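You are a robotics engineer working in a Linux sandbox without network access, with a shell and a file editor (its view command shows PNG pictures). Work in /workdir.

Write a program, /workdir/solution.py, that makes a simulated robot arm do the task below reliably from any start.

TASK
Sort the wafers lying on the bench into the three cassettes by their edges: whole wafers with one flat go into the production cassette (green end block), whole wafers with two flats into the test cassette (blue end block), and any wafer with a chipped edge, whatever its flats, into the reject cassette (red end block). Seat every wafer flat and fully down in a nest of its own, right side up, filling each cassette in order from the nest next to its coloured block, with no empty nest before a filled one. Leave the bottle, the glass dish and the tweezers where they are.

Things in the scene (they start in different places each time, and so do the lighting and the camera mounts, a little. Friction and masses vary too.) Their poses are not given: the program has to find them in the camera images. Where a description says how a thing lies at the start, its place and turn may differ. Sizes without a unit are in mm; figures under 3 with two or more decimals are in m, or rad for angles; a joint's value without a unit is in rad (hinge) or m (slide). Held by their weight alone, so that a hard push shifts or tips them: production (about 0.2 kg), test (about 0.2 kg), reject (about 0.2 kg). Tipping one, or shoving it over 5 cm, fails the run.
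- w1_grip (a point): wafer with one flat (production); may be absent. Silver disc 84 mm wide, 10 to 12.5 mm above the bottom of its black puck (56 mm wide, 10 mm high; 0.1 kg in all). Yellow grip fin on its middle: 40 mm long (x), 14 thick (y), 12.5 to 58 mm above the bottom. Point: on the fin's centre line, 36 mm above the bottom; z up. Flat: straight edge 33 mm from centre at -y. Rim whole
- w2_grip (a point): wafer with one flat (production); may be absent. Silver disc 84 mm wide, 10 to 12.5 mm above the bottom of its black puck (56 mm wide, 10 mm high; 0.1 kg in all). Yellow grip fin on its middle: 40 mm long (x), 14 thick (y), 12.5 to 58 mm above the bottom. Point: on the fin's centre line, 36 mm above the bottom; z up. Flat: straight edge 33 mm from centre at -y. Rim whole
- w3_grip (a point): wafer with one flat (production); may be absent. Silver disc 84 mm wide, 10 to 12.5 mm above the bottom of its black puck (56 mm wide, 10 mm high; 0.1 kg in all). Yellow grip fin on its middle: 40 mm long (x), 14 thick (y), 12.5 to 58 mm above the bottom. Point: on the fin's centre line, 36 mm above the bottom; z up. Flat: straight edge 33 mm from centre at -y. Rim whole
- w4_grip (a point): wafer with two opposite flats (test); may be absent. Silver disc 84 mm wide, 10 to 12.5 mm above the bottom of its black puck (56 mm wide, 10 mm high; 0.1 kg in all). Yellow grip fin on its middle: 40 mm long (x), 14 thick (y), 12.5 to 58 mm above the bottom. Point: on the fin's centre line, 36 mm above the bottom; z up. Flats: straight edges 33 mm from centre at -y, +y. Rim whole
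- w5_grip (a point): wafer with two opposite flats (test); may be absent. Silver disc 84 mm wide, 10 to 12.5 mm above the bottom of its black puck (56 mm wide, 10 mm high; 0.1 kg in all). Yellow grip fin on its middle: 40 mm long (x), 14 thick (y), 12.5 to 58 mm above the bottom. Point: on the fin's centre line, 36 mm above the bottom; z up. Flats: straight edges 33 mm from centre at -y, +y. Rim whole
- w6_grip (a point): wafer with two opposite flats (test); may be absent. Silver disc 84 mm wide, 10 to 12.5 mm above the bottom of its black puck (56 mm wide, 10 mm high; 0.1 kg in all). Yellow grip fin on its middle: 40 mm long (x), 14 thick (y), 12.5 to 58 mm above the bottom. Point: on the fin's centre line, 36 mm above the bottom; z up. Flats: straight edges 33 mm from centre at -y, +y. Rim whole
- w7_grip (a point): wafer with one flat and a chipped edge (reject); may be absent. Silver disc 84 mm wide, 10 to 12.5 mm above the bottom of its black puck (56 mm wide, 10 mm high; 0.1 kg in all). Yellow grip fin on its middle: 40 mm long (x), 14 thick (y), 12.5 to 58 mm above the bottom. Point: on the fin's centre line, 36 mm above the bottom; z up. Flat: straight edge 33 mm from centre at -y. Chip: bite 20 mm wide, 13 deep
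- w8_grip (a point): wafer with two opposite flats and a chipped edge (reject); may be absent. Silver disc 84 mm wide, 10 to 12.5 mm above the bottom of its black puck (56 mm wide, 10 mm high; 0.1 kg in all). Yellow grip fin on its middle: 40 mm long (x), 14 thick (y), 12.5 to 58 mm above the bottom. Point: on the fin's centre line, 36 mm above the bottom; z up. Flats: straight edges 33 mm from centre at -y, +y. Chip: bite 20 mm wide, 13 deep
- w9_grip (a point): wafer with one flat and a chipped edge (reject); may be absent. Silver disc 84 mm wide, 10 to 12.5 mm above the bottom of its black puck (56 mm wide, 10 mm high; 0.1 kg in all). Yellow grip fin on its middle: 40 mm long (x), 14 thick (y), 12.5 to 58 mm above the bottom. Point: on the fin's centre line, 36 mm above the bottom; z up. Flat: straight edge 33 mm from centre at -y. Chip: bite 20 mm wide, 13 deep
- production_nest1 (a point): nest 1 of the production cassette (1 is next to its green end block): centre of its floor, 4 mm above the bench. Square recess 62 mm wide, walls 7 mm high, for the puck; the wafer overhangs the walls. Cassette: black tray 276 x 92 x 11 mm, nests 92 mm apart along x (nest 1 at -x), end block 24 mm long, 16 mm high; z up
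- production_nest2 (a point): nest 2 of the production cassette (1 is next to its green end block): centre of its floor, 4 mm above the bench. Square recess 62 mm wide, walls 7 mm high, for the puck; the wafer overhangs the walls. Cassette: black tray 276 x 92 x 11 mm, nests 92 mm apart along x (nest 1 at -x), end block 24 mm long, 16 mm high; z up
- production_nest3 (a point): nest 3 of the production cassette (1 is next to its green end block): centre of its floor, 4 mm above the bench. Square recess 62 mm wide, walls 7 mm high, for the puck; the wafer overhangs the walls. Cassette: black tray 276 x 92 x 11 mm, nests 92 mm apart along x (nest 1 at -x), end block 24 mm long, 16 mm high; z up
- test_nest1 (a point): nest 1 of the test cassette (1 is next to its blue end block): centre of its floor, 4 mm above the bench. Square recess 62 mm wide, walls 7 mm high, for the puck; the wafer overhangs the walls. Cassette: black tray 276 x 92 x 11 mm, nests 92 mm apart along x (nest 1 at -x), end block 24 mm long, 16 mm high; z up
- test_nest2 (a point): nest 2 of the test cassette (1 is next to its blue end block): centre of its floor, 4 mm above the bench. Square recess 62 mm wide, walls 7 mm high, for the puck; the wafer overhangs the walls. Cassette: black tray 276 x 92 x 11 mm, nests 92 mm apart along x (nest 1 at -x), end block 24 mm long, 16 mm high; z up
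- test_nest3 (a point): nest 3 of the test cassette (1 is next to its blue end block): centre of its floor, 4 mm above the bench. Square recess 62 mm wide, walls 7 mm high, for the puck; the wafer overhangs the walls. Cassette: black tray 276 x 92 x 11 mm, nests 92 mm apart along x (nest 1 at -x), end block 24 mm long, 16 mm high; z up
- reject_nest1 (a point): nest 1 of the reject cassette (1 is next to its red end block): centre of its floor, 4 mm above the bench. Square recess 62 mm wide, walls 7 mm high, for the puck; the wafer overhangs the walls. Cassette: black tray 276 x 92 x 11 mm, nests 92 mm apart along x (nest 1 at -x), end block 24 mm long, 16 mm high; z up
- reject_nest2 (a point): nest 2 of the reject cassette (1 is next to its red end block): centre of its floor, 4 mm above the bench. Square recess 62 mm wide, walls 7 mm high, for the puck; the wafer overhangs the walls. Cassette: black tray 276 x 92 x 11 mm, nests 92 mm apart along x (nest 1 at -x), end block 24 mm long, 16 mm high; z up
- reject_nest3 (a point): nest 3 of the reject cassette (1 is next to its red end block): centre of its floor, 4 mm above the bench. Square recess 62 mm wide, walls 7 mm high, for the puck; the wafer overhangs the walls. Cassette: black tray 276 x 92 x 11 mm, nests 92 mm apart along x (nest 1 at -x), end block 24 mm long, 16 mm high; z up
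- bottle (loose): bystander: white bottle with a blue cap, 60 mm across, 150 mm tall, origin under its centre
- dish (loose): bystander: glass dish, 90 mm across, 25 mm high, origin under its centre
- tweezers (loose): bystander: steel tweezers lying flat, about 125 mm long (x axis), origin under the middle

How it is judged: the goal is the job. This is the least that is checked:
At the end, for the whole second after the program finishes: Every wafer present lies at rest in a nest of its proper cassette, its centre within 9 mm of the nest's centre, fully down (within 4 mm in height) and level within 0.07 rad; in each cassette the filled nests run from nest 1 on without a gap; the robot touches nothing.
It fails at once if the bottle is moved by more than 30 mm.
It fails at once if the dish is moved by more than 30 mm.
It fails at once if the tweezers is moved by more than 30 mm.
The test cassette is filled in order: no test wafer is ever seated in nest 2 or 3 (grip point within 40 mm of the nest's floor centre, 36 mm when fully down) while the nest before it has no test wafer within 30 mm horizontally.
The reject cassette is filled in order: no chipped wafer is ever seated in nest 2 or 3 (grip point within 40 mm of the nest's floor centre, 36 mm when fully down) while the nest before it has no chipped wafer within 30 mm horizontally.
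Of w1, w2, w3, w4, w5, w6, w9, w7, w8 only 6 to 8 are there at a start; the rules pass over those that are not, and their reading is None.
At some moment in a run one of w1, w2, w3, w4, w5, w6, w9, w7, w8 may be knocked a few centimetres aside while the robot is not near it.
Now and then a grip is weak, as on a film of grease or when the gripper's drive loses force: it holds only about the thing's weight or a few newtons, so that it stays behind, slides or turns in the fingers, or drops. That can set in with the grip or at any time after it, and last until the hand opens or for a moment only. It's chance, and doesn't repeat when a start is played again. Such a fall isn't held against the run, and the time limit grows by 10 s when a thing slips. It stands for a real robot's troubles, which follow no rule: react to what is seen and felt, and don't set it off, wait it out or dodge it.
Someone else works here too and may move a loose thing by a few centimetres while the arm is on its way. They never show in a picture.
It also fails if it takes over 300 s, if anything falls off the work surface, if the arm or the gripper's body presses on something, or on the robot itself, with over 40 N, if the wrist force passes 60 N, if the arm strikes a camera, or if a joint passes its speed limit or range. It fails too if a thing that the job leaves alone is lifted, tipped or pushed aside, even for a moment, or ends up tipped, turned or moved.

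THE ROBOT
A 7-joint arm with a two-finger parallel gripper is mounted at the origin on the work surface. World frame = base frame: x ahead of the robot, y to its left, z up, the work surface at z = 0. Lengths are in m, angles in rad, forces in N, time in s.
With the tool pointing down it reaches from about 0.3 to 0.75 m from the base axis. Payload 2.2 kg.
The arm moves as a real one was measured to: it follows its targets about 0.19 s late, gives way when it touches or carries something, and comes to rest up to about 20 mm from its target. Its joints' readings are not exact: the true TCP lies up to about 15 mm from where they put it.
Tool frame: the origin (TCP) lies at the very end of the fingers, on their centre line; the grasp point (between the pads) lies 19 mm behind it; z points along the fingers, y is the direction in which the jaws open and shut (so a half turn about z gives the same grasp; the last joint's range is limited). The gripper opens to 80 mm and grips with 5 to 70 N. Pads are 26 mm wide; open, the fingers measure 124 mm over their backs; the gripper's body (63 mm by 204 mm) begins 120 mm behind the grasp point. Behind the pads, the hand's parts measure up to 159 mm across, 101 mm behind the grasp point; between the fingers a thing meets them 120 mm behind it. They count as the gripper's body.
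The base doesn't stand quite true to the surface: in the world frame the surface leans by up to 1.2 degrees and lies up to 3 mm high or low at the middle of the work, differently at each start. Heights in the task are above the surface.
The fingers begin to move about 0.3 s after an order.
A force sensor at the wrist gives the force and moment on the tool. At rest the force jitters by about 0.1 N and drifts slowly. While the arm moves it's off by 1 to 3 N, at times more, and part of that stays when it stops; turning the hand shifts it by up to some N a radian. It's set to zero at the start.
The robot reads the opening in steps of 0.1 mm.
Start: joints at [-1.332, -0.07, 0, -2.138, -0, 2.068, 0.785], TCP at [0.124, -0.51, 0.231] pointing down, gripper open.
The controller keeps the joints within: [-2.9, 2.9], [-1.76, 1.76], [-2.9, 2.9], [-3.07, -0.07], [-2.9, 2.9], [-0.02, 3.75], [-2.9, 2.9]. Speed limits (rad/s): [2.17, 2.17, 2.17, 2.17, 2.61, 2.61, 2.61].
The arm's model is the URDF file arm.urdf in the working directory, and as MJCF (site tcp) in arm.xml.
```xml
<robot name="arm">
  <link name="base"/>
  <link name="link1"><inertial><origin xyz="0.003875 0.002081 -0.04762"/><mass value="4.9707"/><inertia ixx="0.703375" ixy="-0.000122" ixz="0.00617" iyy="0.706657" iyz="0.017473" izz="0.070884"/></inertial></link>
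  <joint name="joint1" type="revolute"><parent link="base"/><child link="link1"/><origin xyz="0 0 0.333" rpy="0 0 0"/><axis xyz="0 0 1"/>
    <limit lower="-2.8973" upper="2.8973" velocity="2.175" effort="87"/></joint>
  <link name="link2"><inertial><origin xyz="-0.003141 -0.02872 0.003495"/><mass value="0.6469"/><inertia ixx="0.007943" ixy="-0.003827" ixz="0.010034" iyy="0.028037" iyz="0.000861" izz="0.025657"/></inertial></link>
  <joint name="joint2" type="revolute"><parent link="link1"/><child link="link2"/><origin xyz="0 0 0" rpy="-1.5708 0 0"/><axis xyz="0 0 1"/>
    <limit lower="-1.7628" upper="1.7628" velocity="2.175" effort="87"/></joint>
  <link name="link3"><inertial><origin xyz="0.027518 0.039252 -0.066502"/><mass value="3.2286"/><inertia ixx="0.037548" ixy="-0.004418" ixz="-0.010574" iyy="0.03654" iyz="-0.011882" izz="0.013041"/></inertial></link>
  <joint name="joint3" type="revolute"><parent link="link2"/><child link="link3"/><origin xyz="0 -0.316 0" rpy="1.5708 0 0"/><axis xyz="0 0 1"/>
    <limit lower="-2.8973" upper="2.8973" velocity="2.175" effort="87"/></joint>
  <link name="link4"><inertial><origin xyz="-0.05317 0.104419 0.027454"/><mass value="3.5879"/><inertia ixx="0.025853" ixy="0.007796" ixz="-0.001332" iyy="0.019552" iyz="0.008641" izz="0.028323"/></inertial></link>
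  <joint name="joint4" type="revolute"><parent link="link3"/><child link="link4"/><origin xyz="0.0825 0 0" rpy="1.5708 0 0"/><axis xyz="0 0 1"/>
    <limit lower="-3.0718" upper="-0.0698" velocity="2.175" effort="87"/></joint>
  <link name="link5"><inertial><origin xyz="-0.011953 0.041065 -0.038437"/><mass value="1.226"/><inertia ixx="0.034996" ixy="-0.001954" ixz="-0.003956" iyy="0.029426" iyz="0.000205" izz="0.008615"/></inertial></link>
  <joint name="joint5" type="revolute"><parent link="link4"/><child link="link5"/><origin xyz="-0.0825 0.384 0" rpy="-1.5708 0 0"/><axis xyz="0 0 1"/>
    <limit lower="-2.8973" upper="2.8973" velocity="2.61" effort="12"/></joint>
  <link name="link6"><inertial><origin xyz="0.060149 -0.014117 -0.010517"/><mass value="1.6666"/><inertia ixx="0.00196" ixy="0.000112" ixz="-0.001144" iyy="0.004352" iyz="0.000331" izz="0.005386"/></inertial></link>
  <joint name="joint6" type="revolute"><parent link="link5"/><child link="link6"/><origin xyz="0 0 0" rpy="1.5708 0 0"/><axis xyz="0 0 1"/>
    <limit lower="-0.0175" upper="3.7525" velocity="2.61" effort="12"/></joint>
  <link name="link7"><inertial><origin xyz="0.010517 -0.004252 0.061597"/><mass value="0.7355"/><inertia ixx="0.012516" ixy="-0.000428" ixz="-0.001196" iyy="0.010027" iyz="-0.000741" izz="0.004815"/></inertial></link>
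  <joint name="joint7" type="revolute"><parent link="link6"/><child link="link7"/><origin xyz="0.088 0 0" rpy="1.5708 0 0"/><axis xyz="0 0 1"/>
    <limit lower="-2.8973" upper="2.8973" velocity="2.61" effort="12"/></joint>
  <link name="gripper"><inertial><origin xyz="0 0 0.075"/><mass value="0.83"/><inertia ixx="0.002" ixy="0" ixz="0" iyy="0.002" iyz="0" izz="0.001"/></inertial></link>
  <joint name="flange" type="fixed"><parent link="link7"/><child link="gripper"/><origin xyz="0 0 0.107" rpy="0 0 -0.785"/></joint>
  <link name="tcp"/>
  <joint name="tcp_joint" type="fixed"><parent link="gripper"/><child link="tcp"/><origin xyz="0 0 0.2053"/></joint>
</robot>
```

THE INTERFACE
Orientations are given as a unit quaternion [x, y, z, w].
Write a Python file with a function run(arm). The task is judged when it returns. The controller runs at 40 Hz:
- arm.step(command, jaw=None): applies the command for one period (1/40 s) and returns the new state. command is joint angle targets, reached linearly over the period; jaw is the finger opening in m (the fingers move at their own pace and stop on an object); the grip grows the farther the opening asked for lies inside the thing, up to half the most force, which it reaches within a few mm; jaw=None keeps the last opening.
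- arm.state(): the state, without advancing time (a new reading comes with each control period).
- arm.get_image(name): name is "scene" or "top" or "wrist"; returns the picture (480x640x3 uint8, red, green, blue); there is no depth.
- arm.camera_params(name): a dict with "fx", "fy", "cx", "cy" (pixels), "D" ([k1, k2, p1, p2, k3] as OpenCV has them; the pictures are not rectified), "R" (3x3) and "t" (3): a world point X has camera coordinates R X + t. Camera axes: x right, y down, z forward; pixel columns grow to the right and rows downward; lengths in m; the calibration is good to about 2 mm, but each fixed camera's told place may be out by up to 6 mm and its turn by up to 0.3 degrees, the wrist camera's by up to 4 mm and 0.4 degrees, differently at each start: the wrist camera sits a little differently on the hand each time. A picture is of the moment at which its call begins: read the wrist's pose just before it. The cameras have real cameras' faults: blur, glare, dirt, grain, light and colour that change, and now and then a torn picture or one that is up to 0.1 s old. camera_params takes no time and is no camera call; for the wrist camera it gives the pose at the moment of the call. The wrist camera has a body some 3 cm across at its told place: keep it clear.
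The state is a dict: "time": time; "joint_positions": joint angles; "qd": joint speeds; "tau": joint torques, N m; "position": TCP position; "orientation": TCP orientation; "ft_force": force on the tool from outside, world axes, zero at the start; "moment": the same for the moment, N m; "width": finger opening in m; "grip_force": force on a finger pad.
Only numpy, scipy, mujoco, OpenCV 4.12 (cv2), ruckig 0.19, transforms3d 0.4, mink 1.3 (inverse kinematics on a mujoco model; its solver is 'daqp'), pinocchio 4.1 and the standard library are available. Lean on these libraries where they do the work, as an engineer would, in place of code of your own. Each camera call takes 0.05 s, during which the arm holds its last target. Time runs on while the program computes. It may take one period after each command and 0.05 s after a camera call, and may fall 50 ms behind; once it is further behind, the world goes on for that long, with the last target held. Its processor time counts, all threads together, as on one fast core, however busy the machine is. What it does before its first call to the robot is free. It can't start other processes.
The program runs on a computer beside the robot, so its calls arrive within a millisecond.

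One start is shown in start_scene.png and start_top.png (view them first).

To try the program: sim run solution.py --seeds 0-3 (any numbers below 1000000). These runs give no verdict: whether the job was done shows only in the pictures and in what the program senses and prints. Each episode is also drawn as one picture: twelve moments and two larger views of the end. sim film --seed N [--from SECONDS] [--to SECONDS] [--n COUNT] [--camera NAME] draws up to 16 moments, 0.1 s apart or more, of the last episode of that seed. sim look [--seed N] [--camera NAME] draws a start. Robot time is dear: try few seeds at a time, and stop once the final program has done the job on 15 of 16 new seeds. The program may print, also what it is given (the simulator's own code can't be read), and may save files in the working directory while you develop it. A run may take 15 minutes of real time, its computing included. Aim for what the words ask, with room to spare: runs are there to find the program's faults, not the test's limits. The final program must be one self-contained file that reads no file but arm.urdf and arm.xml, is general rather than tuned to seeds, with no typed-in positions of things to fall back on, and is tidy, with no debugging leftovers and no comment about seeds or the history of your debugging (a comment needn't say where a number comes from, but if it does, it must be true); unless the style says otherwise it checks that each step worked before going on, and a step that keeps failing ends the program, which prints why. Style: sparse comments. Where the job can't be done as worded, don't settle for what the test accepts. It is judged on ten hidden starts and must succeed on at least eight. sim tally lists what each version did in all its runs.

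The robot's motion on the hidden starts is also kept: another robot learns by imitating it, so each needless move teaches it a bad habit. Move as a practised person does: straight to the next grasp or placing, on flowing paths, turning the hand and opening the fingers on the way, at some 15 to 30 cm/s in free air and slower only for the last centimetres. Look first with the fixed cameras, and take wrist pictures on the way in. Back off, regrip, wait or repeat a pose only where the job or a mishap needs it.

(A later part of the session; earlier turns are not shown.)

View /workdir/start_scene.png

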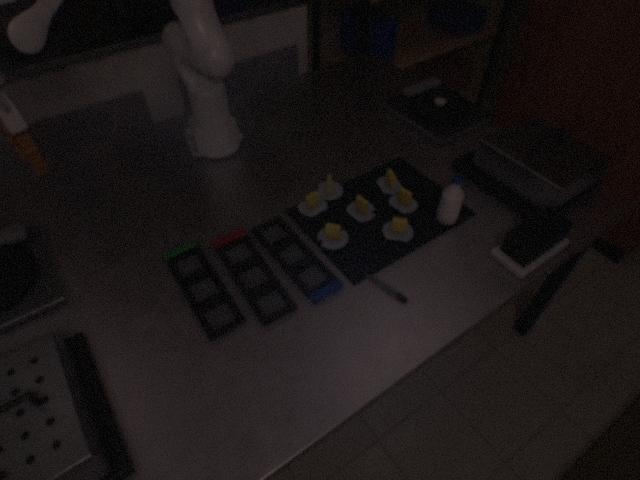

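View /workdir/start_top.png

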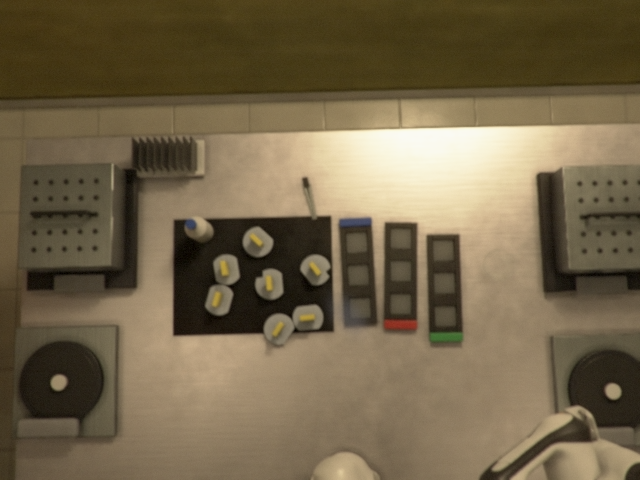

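```bash
cd /workdir && cp -r src src_v41 && cat > e9.py <<'E'
from ed import *
edit('e_vision.py',
('''def refine(view''','''def share_met(view, hidden, pose, edges):
    scan = Scan(view, hidden, pose, edges._replace(polarity=np.maximum(edges.polarity, 0)), 3)
    offsets, strength = scan.offsets()
    return strength[np.abs(offsets) < 1.8].sum() / max(scan.seen.sum(), 25)


def refine(view'''),
('''    scan = Scan(view, hidden, pose, edges._replace(polarity=np.maximum(edges.polarity, 0)), 3)
    offsets, strength = scan.offsets()
    return updated, pose, strength[np.abs(offsets) < 1.8].sum() / max(scan.seen.sum(), 25)
''','''    return updated, pose, share_met(view, hidden, pose, edges)
'''),
('''        self.misses, self.shifted = 0, False
''','''        self.misses, self.shifted = 0, False
        self.anchored = False  # a nest's floor has been seen on this approach
'''),
('self.last_view, self.shifted = None, False','self.last_view, self.shifted, self.anchored = None, False, False'))
between('e_vision.py','''        # A shadow beside the dark tray''',None,'''        # Shadow or glare can shift the tray's outline by some millimetres, so the nest floors have the last word.
        trust, floors = np.where(edges.polarity < 0, 0.12, 1), only(edges, edges.polarity > 0)
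        start = max(start, search(view, hidden, start, floors, 0.007),
                    key=lambda s: share_met(view, hidden, s, floors) + 0.15 * (s is start))
        moved = apart(start.p, prior.p) > 0.011
        old = refine(view, hidden, prior, prior if self.anchored else start, edges, trust)
        new = refine(view, hidden, free, start, edges, trust)
        old_floor, new_floor = (share_met(view, hidden, fit[1], floors) for fit in (old, new))
        jump = new_floor > old_floor + 0.15 or (moved or not self.anchored) and met > old[2] + 0.12
        (pose, apparent, kept), floor = (new, new_floor) if jump else (old, old_floor)
        self.dbg = (apparent, kept, floor, jump, met)
        self.misses = 0 if floor > 0.6 and kept > 0.35 or max(met, kept) > 0.6 else self.misses + 1
        if self.misses:
            if self.misses >= 4:
                self.last_view, self.anchored = None, False
            return None
        self.pose, self.last_view = pose, view
        self.anchored = floor > 0.55 or self.anchored and not jump
        return apparent
''')
E
python3 e9.py; cat > t9.py <<'E'
from lib import *
from multiprocessing import Pool
FILES=sorted(glob.glob('data/r_*.pkl'))+['data/old/r_%s.pkl'%k for k in open('good.txt').read().split()]
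def work(fn):
    d=pickle.load(open(fn,'rb'));fr=[];out=[];r=np.random.default_rng(0)
    for t,n,a in d['extra']:
        if a[0]=='close':fr=[]
        if a[0]=='C' and a[4] and n<len(d['pics']): fr.append((n,a))
        if a[0]=='seat' and fr and fr[0][1][7]>.08:
            V=[mkview(d['pics'][n]) for n,a in fr];runs=[]
            for k in range(4):
                a=fr[0][1];c=Cassette(0);c.spread=(.012,.007,.015,.012) if k>1 else (.008,.004,.008,.008)
                c.pose=Pose(a[4][0]+r.uniform(-1,1,3)*[[0,0,0],[.005,.005,.004],[.03,.03,.008],[.03,.03,.008]][k],a[4][1] if k<2 else rot_z(yaw_of(a[4][1])+r.normal(0,.008)));idx=a[6];c.wafers=[Wafer(c.pose)]*idx+[None]*(3-idx);h=[]
                for v,(n,a) in zip(V,fr):
                    t0=time.process_time();c.observe(v,[Pose(*a[1][:2])]);t0=time.process_time()-t0
                    h.append([n,a[7]*1e3,a[8]*1e3,*c.pose(c.nest(idx))*1e3,*Pose(*a[4][:2])(c.nest(idx))*1e3,*c.dbg[1:],c.anchored,c.misses,c.doubt(idx)*1e3 if c.last_view else 0,t0*1e3])
                runs.append(np.array(h,float))
            out.append((fn,idx,runs))
    return out
R=sum(Pool(4).map(work,FILES),[]);S=[]
for fn,idx,runs in R:
    h=runs[0];P=np.array([x[-1,3:6] for x in runs]);spread=np.ptp(P[:,:2],axis=0).max();dv=np.abs(h[-1,3:5]-h[-1,6:8]).max()
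    af=h[h[:,13]>0,1];af=af[0] if len(af) else -1
    S.append((spread,dv,af,h[:,14].max(),h[:,16].mean(),h[:,16].max(),h[1:,11].sum()))
    if spread>1.5 or dv>1.3 or af<35 or not all(x[-1,13] for x in runs) or h[-1,14]:
        print(fn,idx,'spread %.1f dv %.1f anchored at %.0f'%(spread,dv,af),[x[-1,13] for x in runs])
        if len(sys.argv)>1:
          for x in [h]+[runs[np.abs(P-P[0])[:,:2].max(1).argmax()]]*int(spread>1.5):
            x=x.copy();x[:,3:6]-=h[-1,6:9];x[:,6:9]-=h[-1,6:9];print(x[:,:16])
print(len(S));print(np.percentile(S,[5,50,90,99],axis=0))
E
echo 100403 116192 153982 302361 315539 86668 45305 230994 194054 269272 > good.txt; time python3 t9.py v
```

```text
data/r_30922.pkl 1 spread 0.1 dv 0.0 anchored at 21 [np.float64(1.0), np.float64(1.0), np.float64(1.0), np.float64(1.0)]
[[159.   122.22  93.04   1.11   1.56   0.87   1.09   1.36   0.8    0.67   0.     0.     0.71   0.     0.     2.59]
 [160.    70.31  92.8    0.71   1.07   0.45   0.66   0.67   0.45   0.67   0.     0.     0.67   0.     0.     1.66]
 [161.    21.42  93.25   0.12   0.21   0.58   0.05  -0.21   0.54   0.81   0.63   0.     0.81   1.     0.     0.91]
 [162.    11.91  93.05  -0.27  -0.4    0.41  -0.3   -0.57   0.21   0.88   0.97   0.     0.89   1.     0.     0.48]
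 [163.    20.28  80.35  -0.43  -0.49   0.4   -0.42  -0.5    0.02   0.9    0.95   0.     0.9    1.     0.     0.24]
 [164.    11.09  51.16  -0.25  -0.29   0.39  -0.24  -0.25   0.     0.91   0.96   0.     0.91   1.     0.     0.32]
 [165.     2.47  22.28  -0.    -0.     0.36   0.     0.     0.     0.9    0.97   0.     0.89   1.     0.     0.27]]
data/r_322768.pkl 0 spread 0.0 dv 0.3 anchored at 111 [np.float64(1.0), np.float64(1.0), np.float64(1.0), np.float64(1.0)]
[[ 42.   110.53  85.32   0.88   0.86   1.3    0.76   0.74   0.76   0.88   0.87   0.     0.88   1.     0.     1.26]
 [ 43.    64.82  84.46   0.57   0.75   1.62   0.52   0.63   1.25   0.74   0.72   0.     0.76   1.     0.     0.94]
 [ 44.    24.9   84.84   0.29   0.29   1.59   0.26   0.22   1.29   0.79   0.75   0.     0.79   1.     0.     0.63]
 [ 45.     4.19  72.51   0.29   0.29   1.59   0.08  -0.02   0.95   0.42   0.52   1.     0.37   1.     1.     0.63]
 [ 46.     0.85  42.52   0.29   0.29   1.59   0.     0.     0.     0.44   0.4    1.     0.37   1.     2.     0.63]]
data/r_322768.pkl 2 spread 0.8 dv 5.4 anchored at 147 [np.float64(1.0), np.float64(1.0), np.float64(1.0), np.float64(1.0)]
[[177.   147.19  88.49   1.73   5.83  -4.79   1.76   5.86  -4.85   0.81   0.94   0.     0.82   1.     0.     1.33]
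 [178.    97.72  87.65   1.04   5.66  -5.87   1.23   5.78  -4.93   0.7    0.92   0.     0.7    1.     0.     0.99]
 [179.    48.2   87.51   0.39   5.38  -6.44   1.09   2.73  -1.9    0.58   0.79   0.     0.77   1.     0.     0.88]
 [180.    15.1   83.12  -0.05   5.45  -6.71   0.81   1.19  -2.34   0.5    0.59   0.     0.72   1.     0.     0.61]
 [181.     3.92  68.58  -0.09   5.48  -6.7   -0.39   0.04  -2.43   0.48   0.12   0.     0.86   1.     0.     0.71]
 [182.     3.69  39.7   -0.09   5.36  -6.65   0.     0.     0.     0.37   0.     0.     0.92   1.     0.     0.8 ]]
data/r_46659.pkl 0 spread 12.7 dv 12.6 anchored at 144 [np.float64(0.0), np.float64(0.0), np.float64(1.0), np.float64(1.0)]
[[ 19.   143.78  86.48   0.81   1.45  -3.05   0.85   1.41  -3.37   0.97   0.96   0.     0.97   1.     0.     1.44]
 [ 20.    90.19  81.22   0.37   0.75  -3.33   0.4    0.73  -3.5    0.93   0.91   0.     0.94   1.     0.     1.04]
 [ 21.    39.77  81.8    0.2    0.11  -3.31   0.18   0.14  -3.48   0.91   0.83   0.     0.93   1.     0.     0.78]
 [ 22.     8.59  76.64   0.12  -0.17  -3.26   0.16  -0.18  -3.56   0.93   0.86   0.     0.93   1.     0.     0.43]
 [ 23.     0.78  49.43   0.09  -0.08  -3.08   0.15  -0.1   -1.72   0.75   0.28   0.     0.8    1.     0.     0.31]
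 [ 24.     0.86  20.13  12.64   0.83  -4.51   0.     0.     0.     0.61   0.31   1.     0.61   0.     0.     0.41]]
[[ 19.   143.78  86.48   0.79   1.49  -3.42   0.85   1.41  -3.37   0.97   0.96   0.     0.97   1.     0.     1.46]
 [ 20.    90.19  81.22   0.37   0.78  -3.48   0.4    0.73  -3.5    0.93   0.9    0.     0.94   1.     0.     1.05]
 [ 21.    39.77  81.8    0.2    0.12  -3.47   0.18   0.14  -3.48   0.91   0.83   0.     0.94   1.     0.     0.78]
 [ 22.     8.59  76.64   0.12  -0.17  -3.43   0.16  -0.18  -3.56   0.93   0.86   0.     0.93   1.     0.     0.43]
 [ 23.     0.78  49.43   0.08  -0.07  -3.26   0.15  -0.1   -1.72   0.75   0.29   0.     0.75   1.     0.     0.32]
 [ 24.     0.86  20.13  -0.06   0.01  -2.78   0.     0.     0.     0.8    0.12   0.     0.72   1.     0.     0.31]]
data/r_46659.pkl 2 spread 0.0 dv 1.5 anchored at 133 [np.float64(1.0), np.float64(1.0), np.float64(1.0), np.float64(1.0)]
[[136.   133.05  86.19   2.28   0.53  -0.09   2.33   0.36  -0.82   0.95   0.98   0.     0.95   1.     0.     1.33]
 [137.    83.44  86.73   2.02   0.42   0.42   2.01   0.35  -0.07   0.95   0.99   0.     0.95   1.     0.     0.97]
 [138.    38.94  85.2    1.83   0.06   0.52   1.78   0.07   0.14   0.96   0.98   0.     0.96   1.     0.     0.71]
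 [139.     8.89  80.18   1.63  -0.15   0.59   1.56  -0.15   1.19   0.92   0.45   0.     0.92   1.     0.     0.54]
 [140.     0.34  54.03   1.53  -0.15   0.57   1.48  -0.16   0.56   0.9    0.08   0.     0.99   1.     0.     0.66]
 [141.     0.67  25.26   1.5   -0.12   0.54   0.09  -0.08   0.07   0.45   0.     0.     0.99   1.     0.     0.83]
 [142.     1.48  10.68   1.47  -0.08   0.44   0.     0.     0.     0.48   0.     0.     0.99   1.     0.     0.89]]
data/old/r_100403.pkl 1 spread 0.2 dv 0.2 anchored at 13 [np.float64(1.0), np.float64(1.0), np.float64(1.0), np.float64(1.0)]
[[146.   141.91  93.13   0.25   2.86   2.38  -0.13   2.68   1.66   0.98   0.51   0.     0.98   0.     0.     1.56]
 [147.    96.63  91.48   0.05   2.24   2.05  -0.23   1.93   1.41   0.98   0.16   0.     0.98   0.     0.     1.25]
 [148.    48.12  91.48  -0.11   1.57   1.81  -0.39   1.25   1.14   0.82   0.     0.     0.89   0.     0.     1.1 ]
 [149.    12.76  90.4   -0.08   0.46   1.21  -0.31   0.15  -0.2    0.95   0.79   0.     0.95   1.     0.     0.57]
 [150.     1.59  73.13  -0.05   0.32   1.16  -0.2    0.25  -0.15   0.92   0.88   0.     0.93   1.     0.     0.38]
 [151.     0.76  42.63   0.12   0.2    1.14   0.     0.     0.     0.9    0.86   0.     0.91   1.     0.     0.32]]
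data/old/r_100403.pkl 2 spread 25.6 dv 2.6 anchored at -1 [np.float64(0.0), np.float64(0.0), np.float64(0.0), np.float64(0.0)]
[[173.   149.79  92.36   1.98  -0.16   0.26   1.9   -0.51   0.36   0.61   0.     0.     0.59   0.     0.     8.  ]
 [174.   105.63  91.87   1.98  -0.14   0.32   0.69   0.53   1.56   0.72   0.     0.     0.72   0.     0.     2.81]
 [175.    54.15  90.53   1.49  -0.44   0.28   0.74  -0.53   0.54   0.67   0.     0.     0.68   0.     0.     2.21]
 [176.    18.32  90.9    1.66  -0.68   0.92   0.14  -0.92   0.1    0.73   0.     0.     0.78   0.     0.     1.49]
 [177.     2.34  75.92   2.26  -0.72   1.39   0.27  -0.87  -0.17   0.74   0.04   0.     0.76   0.     0.     0.96]
 [178.     1.07  45.54   2.5   -0.53   1.49   0.25  -0.72  -0.65   0.76   0.04   0.     0.76   0.     0.     0.83]
 [179.     1.02  17.82   2.55  -0.29   1.33   0.15  -0.53  -0.66   0.71   0.     0.     0.63   0.     0.     0.86]
 [180.     1.31  10.72   2.57  -0.09   1.02   0.01  -0.37  -0.42   0.73   0.     0.     0.72   0.     0.     0.75]
 [181.     1.47  10.86   2.6   -0.     0.97  -0.02  -0.27  -0.4    0.72   0.     0.     0.63   0.     0.     0.7 ]
 [182.     1.05  10.51   2.62   0.06   0.99  -0.03  -0.21  -0.35   0.71   0.     0.     0.71   0.     0.     0.67]
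 [183.     0.8   10.2    2.63   0.1    1.03  -0.03  -0.15  -0.28   0.73   0.     0.     0.72   0.     0.     0.64]
 [184.     0.8   10.09   2.63   0.13   1.07  -0.03  -0.11  -0.22   0.71   0.     0.     0.71   0.     0.     0.62]
 [185.     0.68  10.4    2.64   0.16   1.12  -0.03  -0.07  -0.15   0.71   0.     0.     0.72   0.     0.     0.61]
 [186.     0.43  10.84   2.63   0.18   1.17  -0.02  -0.03  -0.07   0.73   0.     0.     0.73   0.     0.     0.61]
 [187.     0.41  10.85   2.63   0.21   1.22   0.     0.     0.     0.72   0.     0.     0.67   0.     0.     0.6 ]]
[[173.   149.79  92.36 -24.42  -1.12  -5.22   1.9   -0.51   0.36   0.66   0.     1.     0.73   0.     0.     5.91]
 [174.   105.63  91.87 -23.48   0.22  -2.58   0.69   0.53   1.56   0.7    0.     0.     0.69   0.     0.     4.67]
 [175.    54.15  90.53 -23.55   0.48  -1.84   0.74  -0.53   0.54   0.69   0.     0.     0.64   0.     0.     3.34]
 [176.    18.32  90.9  -23.35  -0.09  -1.82   0.14  -0.92   0.1    0.74   0.11   0.     0.76   0.     0.     2.26]
 [177.     2.34  75.92 -22.96  -0.06  -1.64   0.27  -0.87  -0.17   0.67   0.24   0.     0.77   0.     0.     1.82]
 [178.     1.07  45.54 -22.92   0.12  -1.69   0.25  -0.72  -0.65   0.71   0.19   0.     0.7    0.     0.     1.79]
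 [179.     1.02  17.82 -22.97   0.31  -2.02   0.15  -0.53  -0.66   0.63   0.2    0.     0.75   0.     0.     1.81]
 [180.     1.31  10.72 -23.04   0.45  -2.37   0.01  -0.37  -0.42   0.64   0.2    0.     0.71   0.     0.     1.76]
 [181.     1.47  10.86 -23.03   0.51  -2.39  -0.02  -0.27  -0.4    0.59   0.2    0.     0.71   0.     0.     1.75]
 [182.     1.05  10.51 -23.03   0.55  -2.38  -0.03  -0.21  -0.35   0.61   0.2    0.     0.71   0.     0.     1.72]
 [183.     0.8   10.2  -23.01   0.58  -2.32  -0.03  -0.15  -0.28   0.6    0.2    0.     0.68   0.     0.     1.66]
 [184.     0.8   10.09 -23.01   0.6   -2.24  -0.03  -0.11  -0.22   0.6    0.2    0.     0.7    0.     0.     1.66]
 [185.     0.68  10.4  -23.     0.62  -2.18  -0.03  -0.07  -0.15   0.64   0.2    0.     0.7    0.     0.     1.66]
 [186.     0.43  10.84 -23.     0.62  -2.13  -0.02  -0.03  -0.07   0.6    0.2    0.     0.7    0.     0.     1.66]
 [187.     0.41  10.85 -22.99   0.62  -2.06   0.     0.     0.     0.6    0.2    0.     0.7    0.     0.     1.67]]
data/old/r_100403.pkl 2 spread 0.3 dv 0.7 anchored at -1 [np.float64(0.0), np.float64(0.0), np.float64(0.0), np.float64(0.0)]
[[209.   149.8   92.86   8.06  40.26   1.63   8.06  40.26   1.63   0.5    0.     0.     0.55   0.     1.     0.  ]
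 [210.    99.83  93.1    0.01   0.09   0.16   0.32  -0.28  -0.2    0.87   0.     1.     0.87   0.     0.     2.71]
 [211.    50.77  91.12  -0.34  -1.03  -0.3    0.06  -1.93  -0.41   0.72   0.     0.     0.65   0.     0.     1.9 ]
 [212.    14.68  90.28  -0.43  -1.22  -0.78   0.02  -0.97  -1.38   0.94   0.     0.     0.95   0.     0.     1.13]
 [213.     2.4   72.18  -0.36  -1.44  -0.86   0.16  -0.67  -1.2    0.88   0.19   0.     0.91   0.     0.     0.76]
 [214.     1.85  41.32  -0.11  -1.01  -1.32   0.32  -0.33  -0.8    0.87   0.08   1.     0.93   0.     0.     1.05]
 [215.     2.17  15.09  -0.58  -0.55  -2.21   0.19  -0.11  -0.13   0.83   0.     1.     0.96   0.     0.     0.82]
 [216.     1.62  10.21  -0.69  -0.56  -3.16   0.     0.     0.     0.87   0.     0.     0.93   0.     0.     0.65]]
data/old/r_116192.pkl 2 spread 0.0 dv 2.4 anchored at 150 [np.float64(1.0), np.float64(1.0), np.float64(1.0), np.float64(1.0)]
[[140.   149.96  91.12   1.92   3.27   0.17   2.13   3.09  -0.62   0.91   0.73   0.     0.91   1.     0.     1.45]
 [141.    92.14  92.01   1.49   2.98   0.88   1.68   2.79  -0.33   0.89   0.74   0.     0.89   1.     0.     1.1 ]
 [142.    37.62  90.99  -1.25   2.28   1.23   1.23   2.57  -0.09   0.56   0.91   1.     0.65   1.     0.     1.13]
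 [143.     3.89  87.4   -1.25   2.28   1.23  -2.4    2.38   0.44   0.31   0.28   0.     0.53   1.     1.     1.13]
 [144.     1.94  63.34  -1.25   2.28   1.23   0.79   2.53   2.07   0.36   0.08   0.     0.58   1.     2.     1.13]
 [145.     1.8   32.54  -0.8    2.31   1.34   0.62   2.5    1.17   0.39   0.     0.     0.69   1.     0.     1.06]
 [146.     1.65  11.89  -0.7    2.43   1.51   0.     0.     0.     0.43   0.     0.     0.66   1.     0.     0.8 ]]
data/old/r_302361.pkl 1 spread 0.2 dv 0.8 anchored at 25 [np.float64(1.0), np.float64(1.0), np.float64(1.0), np.float64(1.0)]
[[ 65.   118.22  85.06  22.44   4.54   2.71  22.44   4.54   2.71   0.5    0.     0.     0.5    0.     1.     0.  ]
 [ 66.    67.23  84.97  -0.65   2.26  -0.13   1.15  -1.01  -6.05   0.75   0.     0.     0.87   0.     0.     1.68]
 [ 67.    25.27  91.22  -0.74   0.79   0.58   0.08  -0.51  -0.82   0.91   0.59   0.     0.87   1.     0.     0.82]
 [ 68.     2.58  80.07  -0.94   0.42   0.59  -0.16  -0.38  -0.43   0.84   0.85   0.     0.87   1.     0.     0.44]
 [ 69.     1.57  53.74  -0.88   0.44   0.58  -0.05  -0.2   -0.2    0.73   0.91   0.     0.85   1.     0.     0.34]
 [ 70.     1.88  23.22  -0.85   0.52   0.57   0.     0.     0.     0.66   0.97   0.     0.82   1.     0.     0.32]]
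data/old/r_302361.pkl 1 spread 0.1 dv 1.0 anchored at 25 [np.float64(1.0), np.float64(1.0), np.float64(1.0), np.float64(1.0)]
[[ 65.   118.22  85.06  23.84   3.21   2.84  23.84   3.21   2.84   0.5    0.     0.     0.5    0.     1.     0.  ]
 [ 66.    67.23  84.97   0.76   0.92   0.     2.56  -2.35  -5.92   0.75   0.     0.     0.87   0.     0.     1.68]
 [ 67.    25.27  91.22   0.67  -0.55   0.71   1.49  -1.85  -0.68   0.91   0.59   0.     0.87   1.     0.     0.82]
 [ 68.     2.58  80.07   0.47  -0.92   0.72   1.25  -1.72  -0.29   0.84   0.85   0.     0.87   1.     0.     0.44]
 [ 69.     1.57  53.74   0.53  -0.89   0.71   1.36  -1.54  -0.06   0.73   0.91   0.     0.85   1.     0.     0.34]
 [ 70.     1.88  23.22   0.56  -0.82   0.71   1.41  -1.34   0.13   0.66   0.97   0.     0.82   1.     0.     0.32]
 [ 71.    35.3   83.08   0.3   -1.37   0.96  -0.09   0.3    0.01   0.56   0.74   0.     0.83   1.     0.     0.4 ]
 [ 72.    41.21  84.32   0.29  -1.41   1.02  -0.11   0.29   0.01   0.54   0.7    0.     0.84   1.     0.     0.3 ]
 [ 73.    26.89  84.37   0.3   -1.45   1.01  -0.15   0.35  -0.06   0.59   0.77   0.     0.83   1.     0.     0.4 ]
 [ 74.     6.38  67.4    0.46  -1.31   1.01  -0.08  -0.07   0.01   0.72   0.84   0.     0.84   1.     0.     0.36]
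 [ 75.     1.6   38.08   0.52  -1.03   1.     0.     0.     0.     0.67   0.93   0.     0.84   1.     0.     0.27]]
data/old/r_302361.pkl 2 spread 0.5 dv 0.3 anchored at -1 [np.float64(0.0), np.float64(0.0), np.float64(0.0), np.float64(0.0)]
[[196.   144.55  83.45   0.89   2.32   2.3    0.6    2.21   2.23   0.78   0.37   0.     0.78   0.     0.     2.26]
 [197.    92.52  82.06   1.     3.06   4.22   0.92   2.82   4.29   0.77   0.31   0.     0.76   0.     0.     1.33]
 [198.    42.91  79.87   0.99   2.24   4.03   1.08   1.83   4.16   0.76   0.     0.     0.81   0.     0.     1.21]
 [199.     9.85  77.8   -1.33   0.08   2.4   -1.42   0.36   1.61   0.77   0.     1.     0.9    0.     0.     1.74]
 [200.     1.25  59.02   0.03  -0.23   1.44  -0.07   0.04   0.19   0.91   0.08   0.     0.91   0.     0.     1.01]
 [201.     1.75  29.34   0.12  -0.25   1.17   0.     0.     0.     0.93   0.     0.     0.93   0.     0.     1.  ]]
data/old/r_315539.pkl 0 spread 15.2 dv 0.5 anchored at 17 [np.float64(1.0), np.float64(1.0), np.float64(1.0), np.float64(1.0)]
[[ 65.   144.95  89.39  37.33   4.39  -2.24  37.33   4.39  -2.24   0.21   0.48   0.     0.26   0.     1.     0.  ]
 [ 66.    94.48  90.34  37.33   4.39  -2.24  36.62   3.34  -0.14   0.16   0.45   0.     0.26   0.     2.     0.  ]
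 [ 67.    45.45  89.33   0.03  -0.03   2.29  -0.16   0.31   1.94   0.88   0.     1.     0.89   0.     0.     1.51]
 [ 68.    17.09  83.66   0.72  -0.21   1.61  -0.02  -0.59  -0.26   0.79   0.86   1.     0.92   1.     0.     0.82]
 [ 69.     1.45  61.24   0.65   0.23   2.1    0.04  -0.23  -0.17   0.69   0.83   0.     0.86   1.     0.     0.49]
 [ 70.     1.06  30.57   0.47   0.51   2.18   0.     0.     0.     0.58   0.75   0.     0.79   1.     0.     0.42]]
[[ 65.   144.95  89.39  63.32  -3.03  -1.11  37.33   4.39  -2.24   0.2    0.49   1.     0.33   0.     1.     0.  ]
 [ 66.    94.48  90.34  63.32  -3.03  -1.11  36.62   3.34  -0.14   0.21   0.42   0.     0.27   0.     2.     0.  ]
 [ 67.    45.45  89.33  63.32  -3.03  -1.11  -0.16   0.31   1.94   0.52   0.     0.     0.55   0.     3.     0.  ]
 [ 68.    17.09  83.66  16.05   3.13  11.82  -0.02  -0.59  -0.26   0.65   0.7    0.     0.65   1.     0.     0.81]
 [ 69.     1.45  61.24  15.65   2.72  11.5    0.04  -0.23  -0.17   0.59   0.6    0.     0.68   1.     0.     0.7 ]
 [ 70.     1.06  30.57  15.65   2.86  11.41   0.     0.     0.     0.56   0.57   0.     0.65   1.     0.     0.79]]
data/old/r_315539.pkl 2 spread 1.5 dv 0.2 anchored at 131 [np.float64(1.0), np.float64(1.0), np.float64(1.0), np.float64(0.0)]
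[[112.   130.8   82.64   0.7    0.65   0.91   0.67   0.3    0.14   0.69   0.74   0.     0.69   1.     0.     1.63]
 [113.    76.06  81.22   0.55   0.22   0.55   0.43  -0.09   0.16   0.74   0.58   0.     0.73   1.     0.     1.23]
 [114.    31.98  81.66   0.61   0.02   0.23   0.42  -0.24   0.14   0.79   0.32   0.     0.79   1.     0.     0.9 ]
 [115.     6.53  77.05   0.63  -0.28   0.15   0.28  -0.41   0.35   0.68   0.37   0.     0.66   1.     0.     0.59]
 [116.     1.99  50.6    0.48  -0.16   0.17   0.21  -0.3   -0.46   0.9    0.06   0.     0.9    1.     0.     0.66]
 [117.     1.75  20.45   0.34  -0.01   0.09   0.12  -0.19  -0.57   0.75   0.     0.     0.74   1.     0.     0.72]
 [118.     1.58  10.2    0.23   0.24  -0.08   0.     0.     0.     0.76   0.     0.     0.72   1.     0.     0.72]]
[[112.   130.8   82.64   2.01  -0.68  -3.     0.67   0.3    0.14   0.68   0.7    0.     0.72   1.     0.     1.85]
 [113.    76.06  81.22   1.7   -0.95  -3.33   0.43  -0.09   0.16   0.73   0.54   0.     0.74   1.     0.     1.39]
 [114.    31.98  81.66   1.79  -0.87  -3.34   0.42  -0.24   0.14   0.75   0.32   0.     0.79   1.     0.     1.04]
 [115.     6.53  77.05   1.79  -0.88  -3.21   0.28  -0.41   0.35   0.65   0.31   0.     0.67   1.     0.     0.82]
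 [116.     1.99  50.6    1.76  -0.72  -3.12   0.21  -0.3   -0.46   0.76   0.03   0.     0.9    1.     0.     0.97]
 [117.     1.75  20.45   1.75  -0.68  -3.14   0.12  -0.19  -0.57   0.63   0.04   0.     0.72   1.     0.     1.1 ]
 [118.     1.58  10.2    1.73  -0.57  -3.16   0.     0.     0.     0.53   0.     0.     0.73   1.     0.     1.13]]
data/old/r_315539.pkl 1 spread 3.1 dv 0.9 anchored at 149 [np.float64(1.0), np.float64(1.0), np.float64(1.0), np.float64(1.0)]
[[140.   149.13  88.34   3.02   4.1    5.93   2.76   3.13   4.6    0.84   0.87   0.     0.9    1.     0.     1.75]
 [141.    90.74  83.27   2.91   3.62   6.3    0.98   0.25   0.77   0.7    0.67   0.     0.88   1.     0.     1.17]
 [142.    44.79  86.57   2.76   2.84   6.36   0.74  -0.64   0.17   0.56   0.71   0.     0.86   1.     0.     0.94]
 [143.    11.53  83.71   2.41   1.93   6.24   0.48  -0.32  -0.14   0.63   0.74   0.     0.82   1.     0.     0.63]
 [144.     1.12  60.4    1.76   1.32   6.09   0.28  -0.16  -0.24   0.56   0.75   0.     0.74   1.     0.     0.6 ]
 [145.     0.88  29.81   0.92   0.89   5.88   0.     0.     0.     0.5    0.74   0.     0.68   1.     0.     0.45]]
[[140.   149.13  88.34   6.45  10.26  13.22   2.76   3.13   4.6    0.81   0.86   0.     0.79   1.     0.     2.63]
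 [141.    90.74  83.27   5.71   8.49  12.71   0.98   0.25   0.77   0.57   0.6    0.     0.88   1.     0.     1.36]
 [142.    44.79  86.57  -1.17   1.05   4.26   0.74  -0.64   0.17   0.51   0.7    1.     0.78   1.     0.     1.16]
 [143.    11.53  83.71  -1.58   0.7    3.86   0.48  -0.32  -0.14   0.69   0.71   0.     0.78   1.     0.     0.58]
 [144.     1.12  60.4   -1.8    0.63   3.55   0.28  -0.16  -0.24   0.72   0.72   0.     0.74   1.     0.     0.35]
 [145.     0.88  29.81  -2.03   0.75   3.27   0.     0.     0.     0.63   0.73   0.     0.7    1.     0.     0.32]]
data/old/r_315539.pkl 2 spread 2.1 dv 0.8 anchored at -1 [np.float64(0.0), np.float64(0.0), np.float64(0.0), np.float64(0.0)]
[[168.   117.03  86.82   1.08   1.96   0.48   1.19   1.36  -0.19   0.92   0.     0.     0.92   0.     0.     2.04]
 [169.    65.04  83.3    0.6    0.92   0.35   0.48   0.5   -0.04   0.72   0.     0.     0.72   0.     0.     1.61]
 [170.    23.03  83.15   0.12  -1.64  -0.11   0.08   0.12  -0.2    0.77   0.     1.     0.78   0.     0.     1.53]
 [171.     1.69  70.58   0.06  -0.99  -0.18   0.07  -0.18  -0.39   0.76   0.04   0.     0.74   0.     0.     0.97]
 [172.     1.01  41.01   0.04  -0.8   -0.2    0.     0.     0.     0.59   0.     0.     0.65   0.     0.     0.99]]
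[[168.   117.03  86.82   6.19  -2.01  -3.87   1.19   1.36  -0.19   0.76   0.     0.     0.86   0.     0.     4.08]
 [169.    65.04  83.3    1.8   -0.92   0.43   0.48   0.5   -0.04   0.6    0.     0.     0.68   0.     0.     2.27]
 [170.    23.03  83.15   0.18  -3.43   0.66   0.08   0.12  -0.2    0.72   0.     1.     0.79   0.     0.     2.01]
 [171.     1.69  70.58   0.1   -2.88   0.48   0.07  -0.18  -0.39   0.64   0.     0.     0.75   0.     0.     1.54]
 [172.     1.01  41.01   0.04  -2.55   0.41   0.     0.     0.     0.55   0.     0.     0.65   0.     0.     1.49]]
data/old/r_86668.pkl 2 spread 0.8 dv 0.1 anchored at -1 [np.float64(0.0), np.float64(0.0), np.float64(0.0), np.float64(0.0)]
[[159.   148.41  77.24   1.1    5.73  -0.25   1.1    5.73  -0.25   0.28   0.08   0.     0.33   0.     1.     0.  ]
 [160.    96.79  77.05   1.1    5.73  -0.25   0.61   6.17  -0.21   0.24   0.     0.     0.24   0.     2.     0.  ]
 [161.    47.15  77.37   3.9   -1.04  -1.31   0.12  -1.15   0.9    0.58   0.     0.     0.66   0.     0.     2.65]
 [162.    13.09  76.51  -0.29  -0.72  -0.42  -0.07  -0.68   0.61   0.88   0.     1.     0.89   0.     0.     1.31]
 [163.     1.77  58.1   -0.41  -0.59  -0.4   -0.19  -0.54  -1.06   0.94   0.07   0.     0.95   0.     0.     1.05]
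 [164.     1.29  27.13  -0.29  -0.41  -0.41  -0.1   -0.32  -1.1    0.95   0.     0.     0.93   0.     0.     1.09]
 [165.     1.56  10.82  -0.14  -0.19  -0.65  -0.04  -0.05   0.18   0.93   0.     0.     0.92   0.     0.     0.95]
 [166.     1.6   10.93  -0.05  -0.14  -0.64   0.     0.     0.     0.92   0.     0.     0.92   0.     0.     0.84]]
data/old/r_45305.pkl 0 spread 0.1 dv 0.6 anchored at 136 [np.float64(1.0), np.float64(1.0), np.float64(1.0), np.float64(1.0)]
[[ 69.   135.89  85.18  -0.05  -0.73  -0.7   -0.06  -0.7   -0.68   0.81   0.8    0.     0.81   1.     0.     1.43]
 [ 70.    87.89  85.76  -0.21  -1.08  -0.95  -0.18  -1.1   -0.88   0.91   0.82   0.     0.91   1.     0.     1.06]
 [ 71.    40.79  85.68  -0.06  -0.97  -0.67   0.04  -1.05  -0.59   0.9    0.66   0.     0.91   1.     0.     0.8 ]
 [ 72.     8.64  82.39  -0.01  -0.78  -0.41  -0.04  -0.75   0.69   0.9    0.34   0.     0.9    1.     0.     0.49]
 [ 73.     1.38  57.93   0.07  -0.57  -0.27   0.06  -0.56   1.06   0.94   0.2    0.     0.94   1.     0.     0.31]
 [ 74.     1.18  29.17   0.07  -0.57  -0.27  -0.02  -0.25   0.51   0.43   0.41   1.     0.53   1.     1.     0.31]
 [ 75.     1.38  11.51   0.07  -0.57  -0.27   0.04  -0.07  -0.01   0.39   0.52   1.     0.54   1.     2.     0.31]
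 [ 76.     1.43  10.64   0.07  -0.57  -0.27   0.     0.     0.     0.45   0.42   1.     0.53   1.     3.     0.31]]
data/old/r_230994.pkl 0 spread 39.0 dv 0.0 anchored at 145 [np.float64(1.0), np.float64(1.0), np.float64(1.0), np.float64(1.0)]
[[ 17.   144.68  86.25   0.9    0.18   0.15   0.94  -0.05  -0.18   0.72   0.92   0.     0.77   1.     0.     1.53]
 [ 18.    90.25  76.94   0.56  -0.64  -0.5    0.64  -0.84  -0.84   0.81   0.97   0.     0.83   1.     0.     1.13]
 [ 19.    38.69  78.2    0.19  -1.14  -0.53   0.08  -1.06  -0.73   0.79   0.85   0.     0.78   1.     0.     0.85]
 [ 20.     6.22  73.26  -0.17  -0.94  -0.41  -0.19  -0.91   0.29   0.69   0.7    0.     0.67   1.     0.     0.38]
 [ 21.     1.28  45.91  -0.13  -0.55  -0.28  -0.1   -0.54   0.73   0.72   0.55   0.     0.72   1.     0.     0.29]
 [ 22.     1.58  16.73  -0.04  -0.1   -0.1   -0.03  -0.13   0.45   0.8    0.27   0.     0.8    1.     0.     0.26]
 [ 23.     1.65   9.61  -0.03   0.02   0.15   0.     0.     0.     0.85   0.16   0.     0.86   1.     0.     0.23]]
[[ 17.   144.68  86.25   1.16  -0.18   0.39   0.94  -0.05  -0.18   0.72   0.92   0.     0.77   1.     0.     1.56]
 [ 18.    90.25  76.94   0.7   -0.81  -0.4    0.64  -0.84  -0.84   0.8    0.97   0.     0.82   1.     0.     1.14]
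 [ 19.    38.69  78.2    0.25  -1.2   -0.44   0.08  -1.06  -0.73   0.8    0.85   0.     0.78   1.     0.     0.85]
 [ 20.     6.22  73.26  -0.17  -0.95  -0.32  -0.19  -0.91   0.29   0.69   0.7    0.     0.66   1.     0.     0.38]
 [ 21.     1.28  45.91  -0.15  -0.55  -0.21  -0.1   -0.54   0.73   0.72   0.55   0.     0.72   1.     0.     0.29]
 [ 22.     1.58  16.73  -0.06  -0.11  -0.03  -0.03  -0.13   0.45   0.8    0.27   0.     0.8    1.     0.     0.27]
 [ 23.     1.65   9.61  38.92  -0.1    0.6    0.     0.     0.     0.51   0.66   1.     0.5    1.     0.     0.43]]
data/old/r_230994.pkl 1 spread 15.3 dv 0.1 anchored at 19 [np.float64(1.0), np.float64(1.0), np.float64(1.0), np.float64(1.0)]
[[ 42.   118.99  83.8   43.49 -36.26   2.58  43.49 -36.26   2.58   0.21   0.09   0.     0.23   0.     1.     0.  ]
 [ 43.    67.13  84.22  43.49 -36.26   2.58   1.4   35.05  -0.7    0.38   0.     1.     0.55   0.     2.     0.  ]
 [ 44.    18.6   85.07   0.65  -1.12  -0.     0.56  -0.68   0.18   0.74   0.69   0.     0.74   1.     0.     1.06]
 [ 45.    16.16  87.42   0.14  -0.51   0.25   0.07  -0.49   0.33   0.85   0.98   0.     0.86   1.     0.     0.48]
 [ 46.    22.73  74.71  -0.01  -0.35   0.28  -0.01  -0.32   0.23   0.89   0.98   0.     0.91   1.     0.     0.27]
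 [ 47.    11.    46.79   0.01  -0.08   0.28   0.     0.     0.     0.89   0.92   0.     0.87   1.     0.     0.34]]
[[ 42.   118.99  83.8   50.48 -43.24  10.54  43.49 -36.26   2.58   0.22   0.07   0.     0.23   0.     1.     0.  ]
 [ 43.    67.13  84.22  21.21   6.46  12.17   1.4   35.05  -0.7    0.61   0.     1.     0.61   0.     0.     2.13]
 [ 44.    18.6   85.07  16.5    2.5   24.21   0.56  -0.68   0.18   0.36   0.75   1.     0.53   1.     0.     1.21]
 [ 45.    16.16  87.42  15.24   1.01  24.64   0.07  -0.49   0.33   0.4    0.61   0.     0.43   1.     0.     0.95]
 [ 46.    22.73  74.71  15.24   1.01  24.64  -0.01  -0.32   0.23   0.43   0.58   0.     0.41   1.     1.     0.95]
 [ 47.    11.    46.79  15.25   1.89  24.54   0.     0.     0.     0.4    0.6    0.     0.44   1.     0.     0.95]]
data/old/r_230994.pkl 2 spread 0.4 dv 0.2 anchored at 20 [np.float64(1.0), np.float64(1.0), np.float64(1.0), np.float64(1.0)]
[[116.   124.75  86.53  -0.88   1.97   2.34  -0.86   1.97   2.26   0.64   0.35   0.     0.7    0.     0.     1.46]
 [117.    72.34  85.42  -1.09   4.83   2.25  -1.51   5.09   2.57   0.64   0.     1.     0.89   0.     0.     2.02]
 [118.    28.78  84.91  -1.09   4.83   2.25  -1.11  -0.14   1.49   0.58   0.32   1.     0.57   0.     1.     2.02]
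 [119.     4.21  85.55  -0.23  -0.57   0.03   0.31  -0.48   2.55   0.82   0.3    0.     0.81   0.     0.     0.86]
 [120.    20.07  84.16  -0.39  -0.57   0.18  -0.06  -0.42   2.51   0.89   0.9    0.     0.88   1.     0.     0.44]
 [121.    22.37  72.52  -0.36  -0.44   0.45  -0.12  -0.24   2.3    0.94   0.82   0.     0.92   1.     0.     0.35]
 [122.     9.87  44.22  -0.2   -0.29   0.44  -0.03  -0.15   0.36   0.94   0.33   0.     0.93   1.     0.     0.48]
 [123.     0.93  20.47  -0.16  -0.1    0.27   0.     0.     0.     0.96   0.     0.     0.95   1.     0.     0.61]]
data/old/r_230994.pkl 2 spread 0.2 dv 1.8 anchored at 127 [np.float64(1.0), np.float64(1.0), np.float64(1.0), np.float64(1.0)]
[[173.   127.02  80.35   2.19   0.79  -0.08   2.21   0.87   0.11   0.66   0.96   0.     0.69   1.     0.     1.34]
 [174.    74.94  82.02   2.05   0.62   0.19   2.08   0.55   0.3    0.76   0.98   0.     0.76   1.     0.     0.96]
 [175.    33.5   81.7    1.95   0.27   0.13   1.98   0.23   0.21   0.9    0.99   0.     0.83   1.     0.     0.67]
 [176.     6.7   76.66   1.86   0.09   0.16   1.7   -0.13   0.33   0.64   0.35   0.     0.87   1.     0.     0.53]
 [177.     6.39  49.52   1.81   0.09   0.15   0.25  -0.1   -0.     0.51   0.08   0.     0.94   1.     0.     0.65]
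 [178.     7.11  19.28   1.82   0.11   0.1    0.     0.     0.     0.59   0.     0.     0.95   1.     0.     0.87]]
data/old/r_194054.pkl 2 spread 0.4 dv 0.1 anchored at 24 [np.float64(1.0), np.float64(1.0), np.float64(1.0), np.float64(1.0)]
[[206.   147.21  90.93   3.     7.71   2.37   2.95   7.42   2.34   0.37   0.17   1.     0.68   0.     0.     2.82]
 [207.    94.92  90.88   0.8    5.76   0.6    0.78   5.04  -0.     0.77   0.3    1.     0.78   0.     0.     2.09]
 [208.    42.34  91.42   0.59   5.19   0.55   0.69   4.78  -0.05   0.71   0.33   0.     0.72   0.     0.     1.32]
 [209.    24.27  91.37   0.29   1.04   0.59   0.55  -0.14   0.05   0.63   0.77   0.     0.74   1.     0.     0.78]
 [210.    30.04  78.47   0.13   0.18  -0.13   0.12   0.15   2.72   0.77   0.88   0.     0.79   1.     0.     0.39]
 [211.    21.33  49.5    0.05   0.16  -0.14   0.04   0.07   0.4    0.78   0.63   0.     0.84   1.     0.     0.47]
 [212.     6.57  21.04  -0.01   0.07  -0.11   0.     0.     0.     0.55   0.05   0.     0.68   1.     0.     0.68]]
data/old/r_269272.pkl 2 spread 0.5 dv 1.8 anchored at 103 [np.float64(1.0), np.float64(1.0), np.float64(1.0), np.float64(1.0)]
[[205.   103.46  90.74   0.05  -1.69   1.59   0.06  -1.72   1.6    0.68   0.81   0.     0.74   1.     0.     1.24]
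 [206.    52.15  90.54   0.32  -2.03   1.53   0.31  -2.08   1.54   0.59   0.65   0.     0.59   1.     0.     0.92]
 [207.    16.1   90.34   1.16  -2.3    1.91   1.34  -2.15   2.54   0.71   0.69   0.     0.7    1.     0.     0.74]
 [208.     1.5   74.84   1.    -2.15   1.92   1.2   -2.13   2.06   0.81   0.27   0.     0.85   1.     0.     0.84]
 [209.     1.21  45.81   0.95  -1.91   1.96  -0.12  -0.34  -0.57   0.59   0.     0.     0.91   1.     0.     0.86]
 [210.     2.38  25.26   0.89  -1.9    2.04  -0.04  -0.14  -0.15   0.31   0.04   0.     0.92   1.     0.     0.85]
 [211.     1.6   11.91   0.84  -1.82   2.19   0.     0.     0.     0.25   0.04   0.     0.91   1.     0.     0.78]]
102
[[  0.01   0.    12.98   0.    64.3  104.66   0.  ]
 [  0.07   0.12 129.94   0.   118.56 160.27   0.  ]
 [  0.5    0.85 148.3    0.   144.08 202.4    1.  ]
 [ 25.52   5.33 149.78   2.   184.36 242.16   2.99]]

real	1m26.042s
user	5m34.457s
sys	0m2.278s
```

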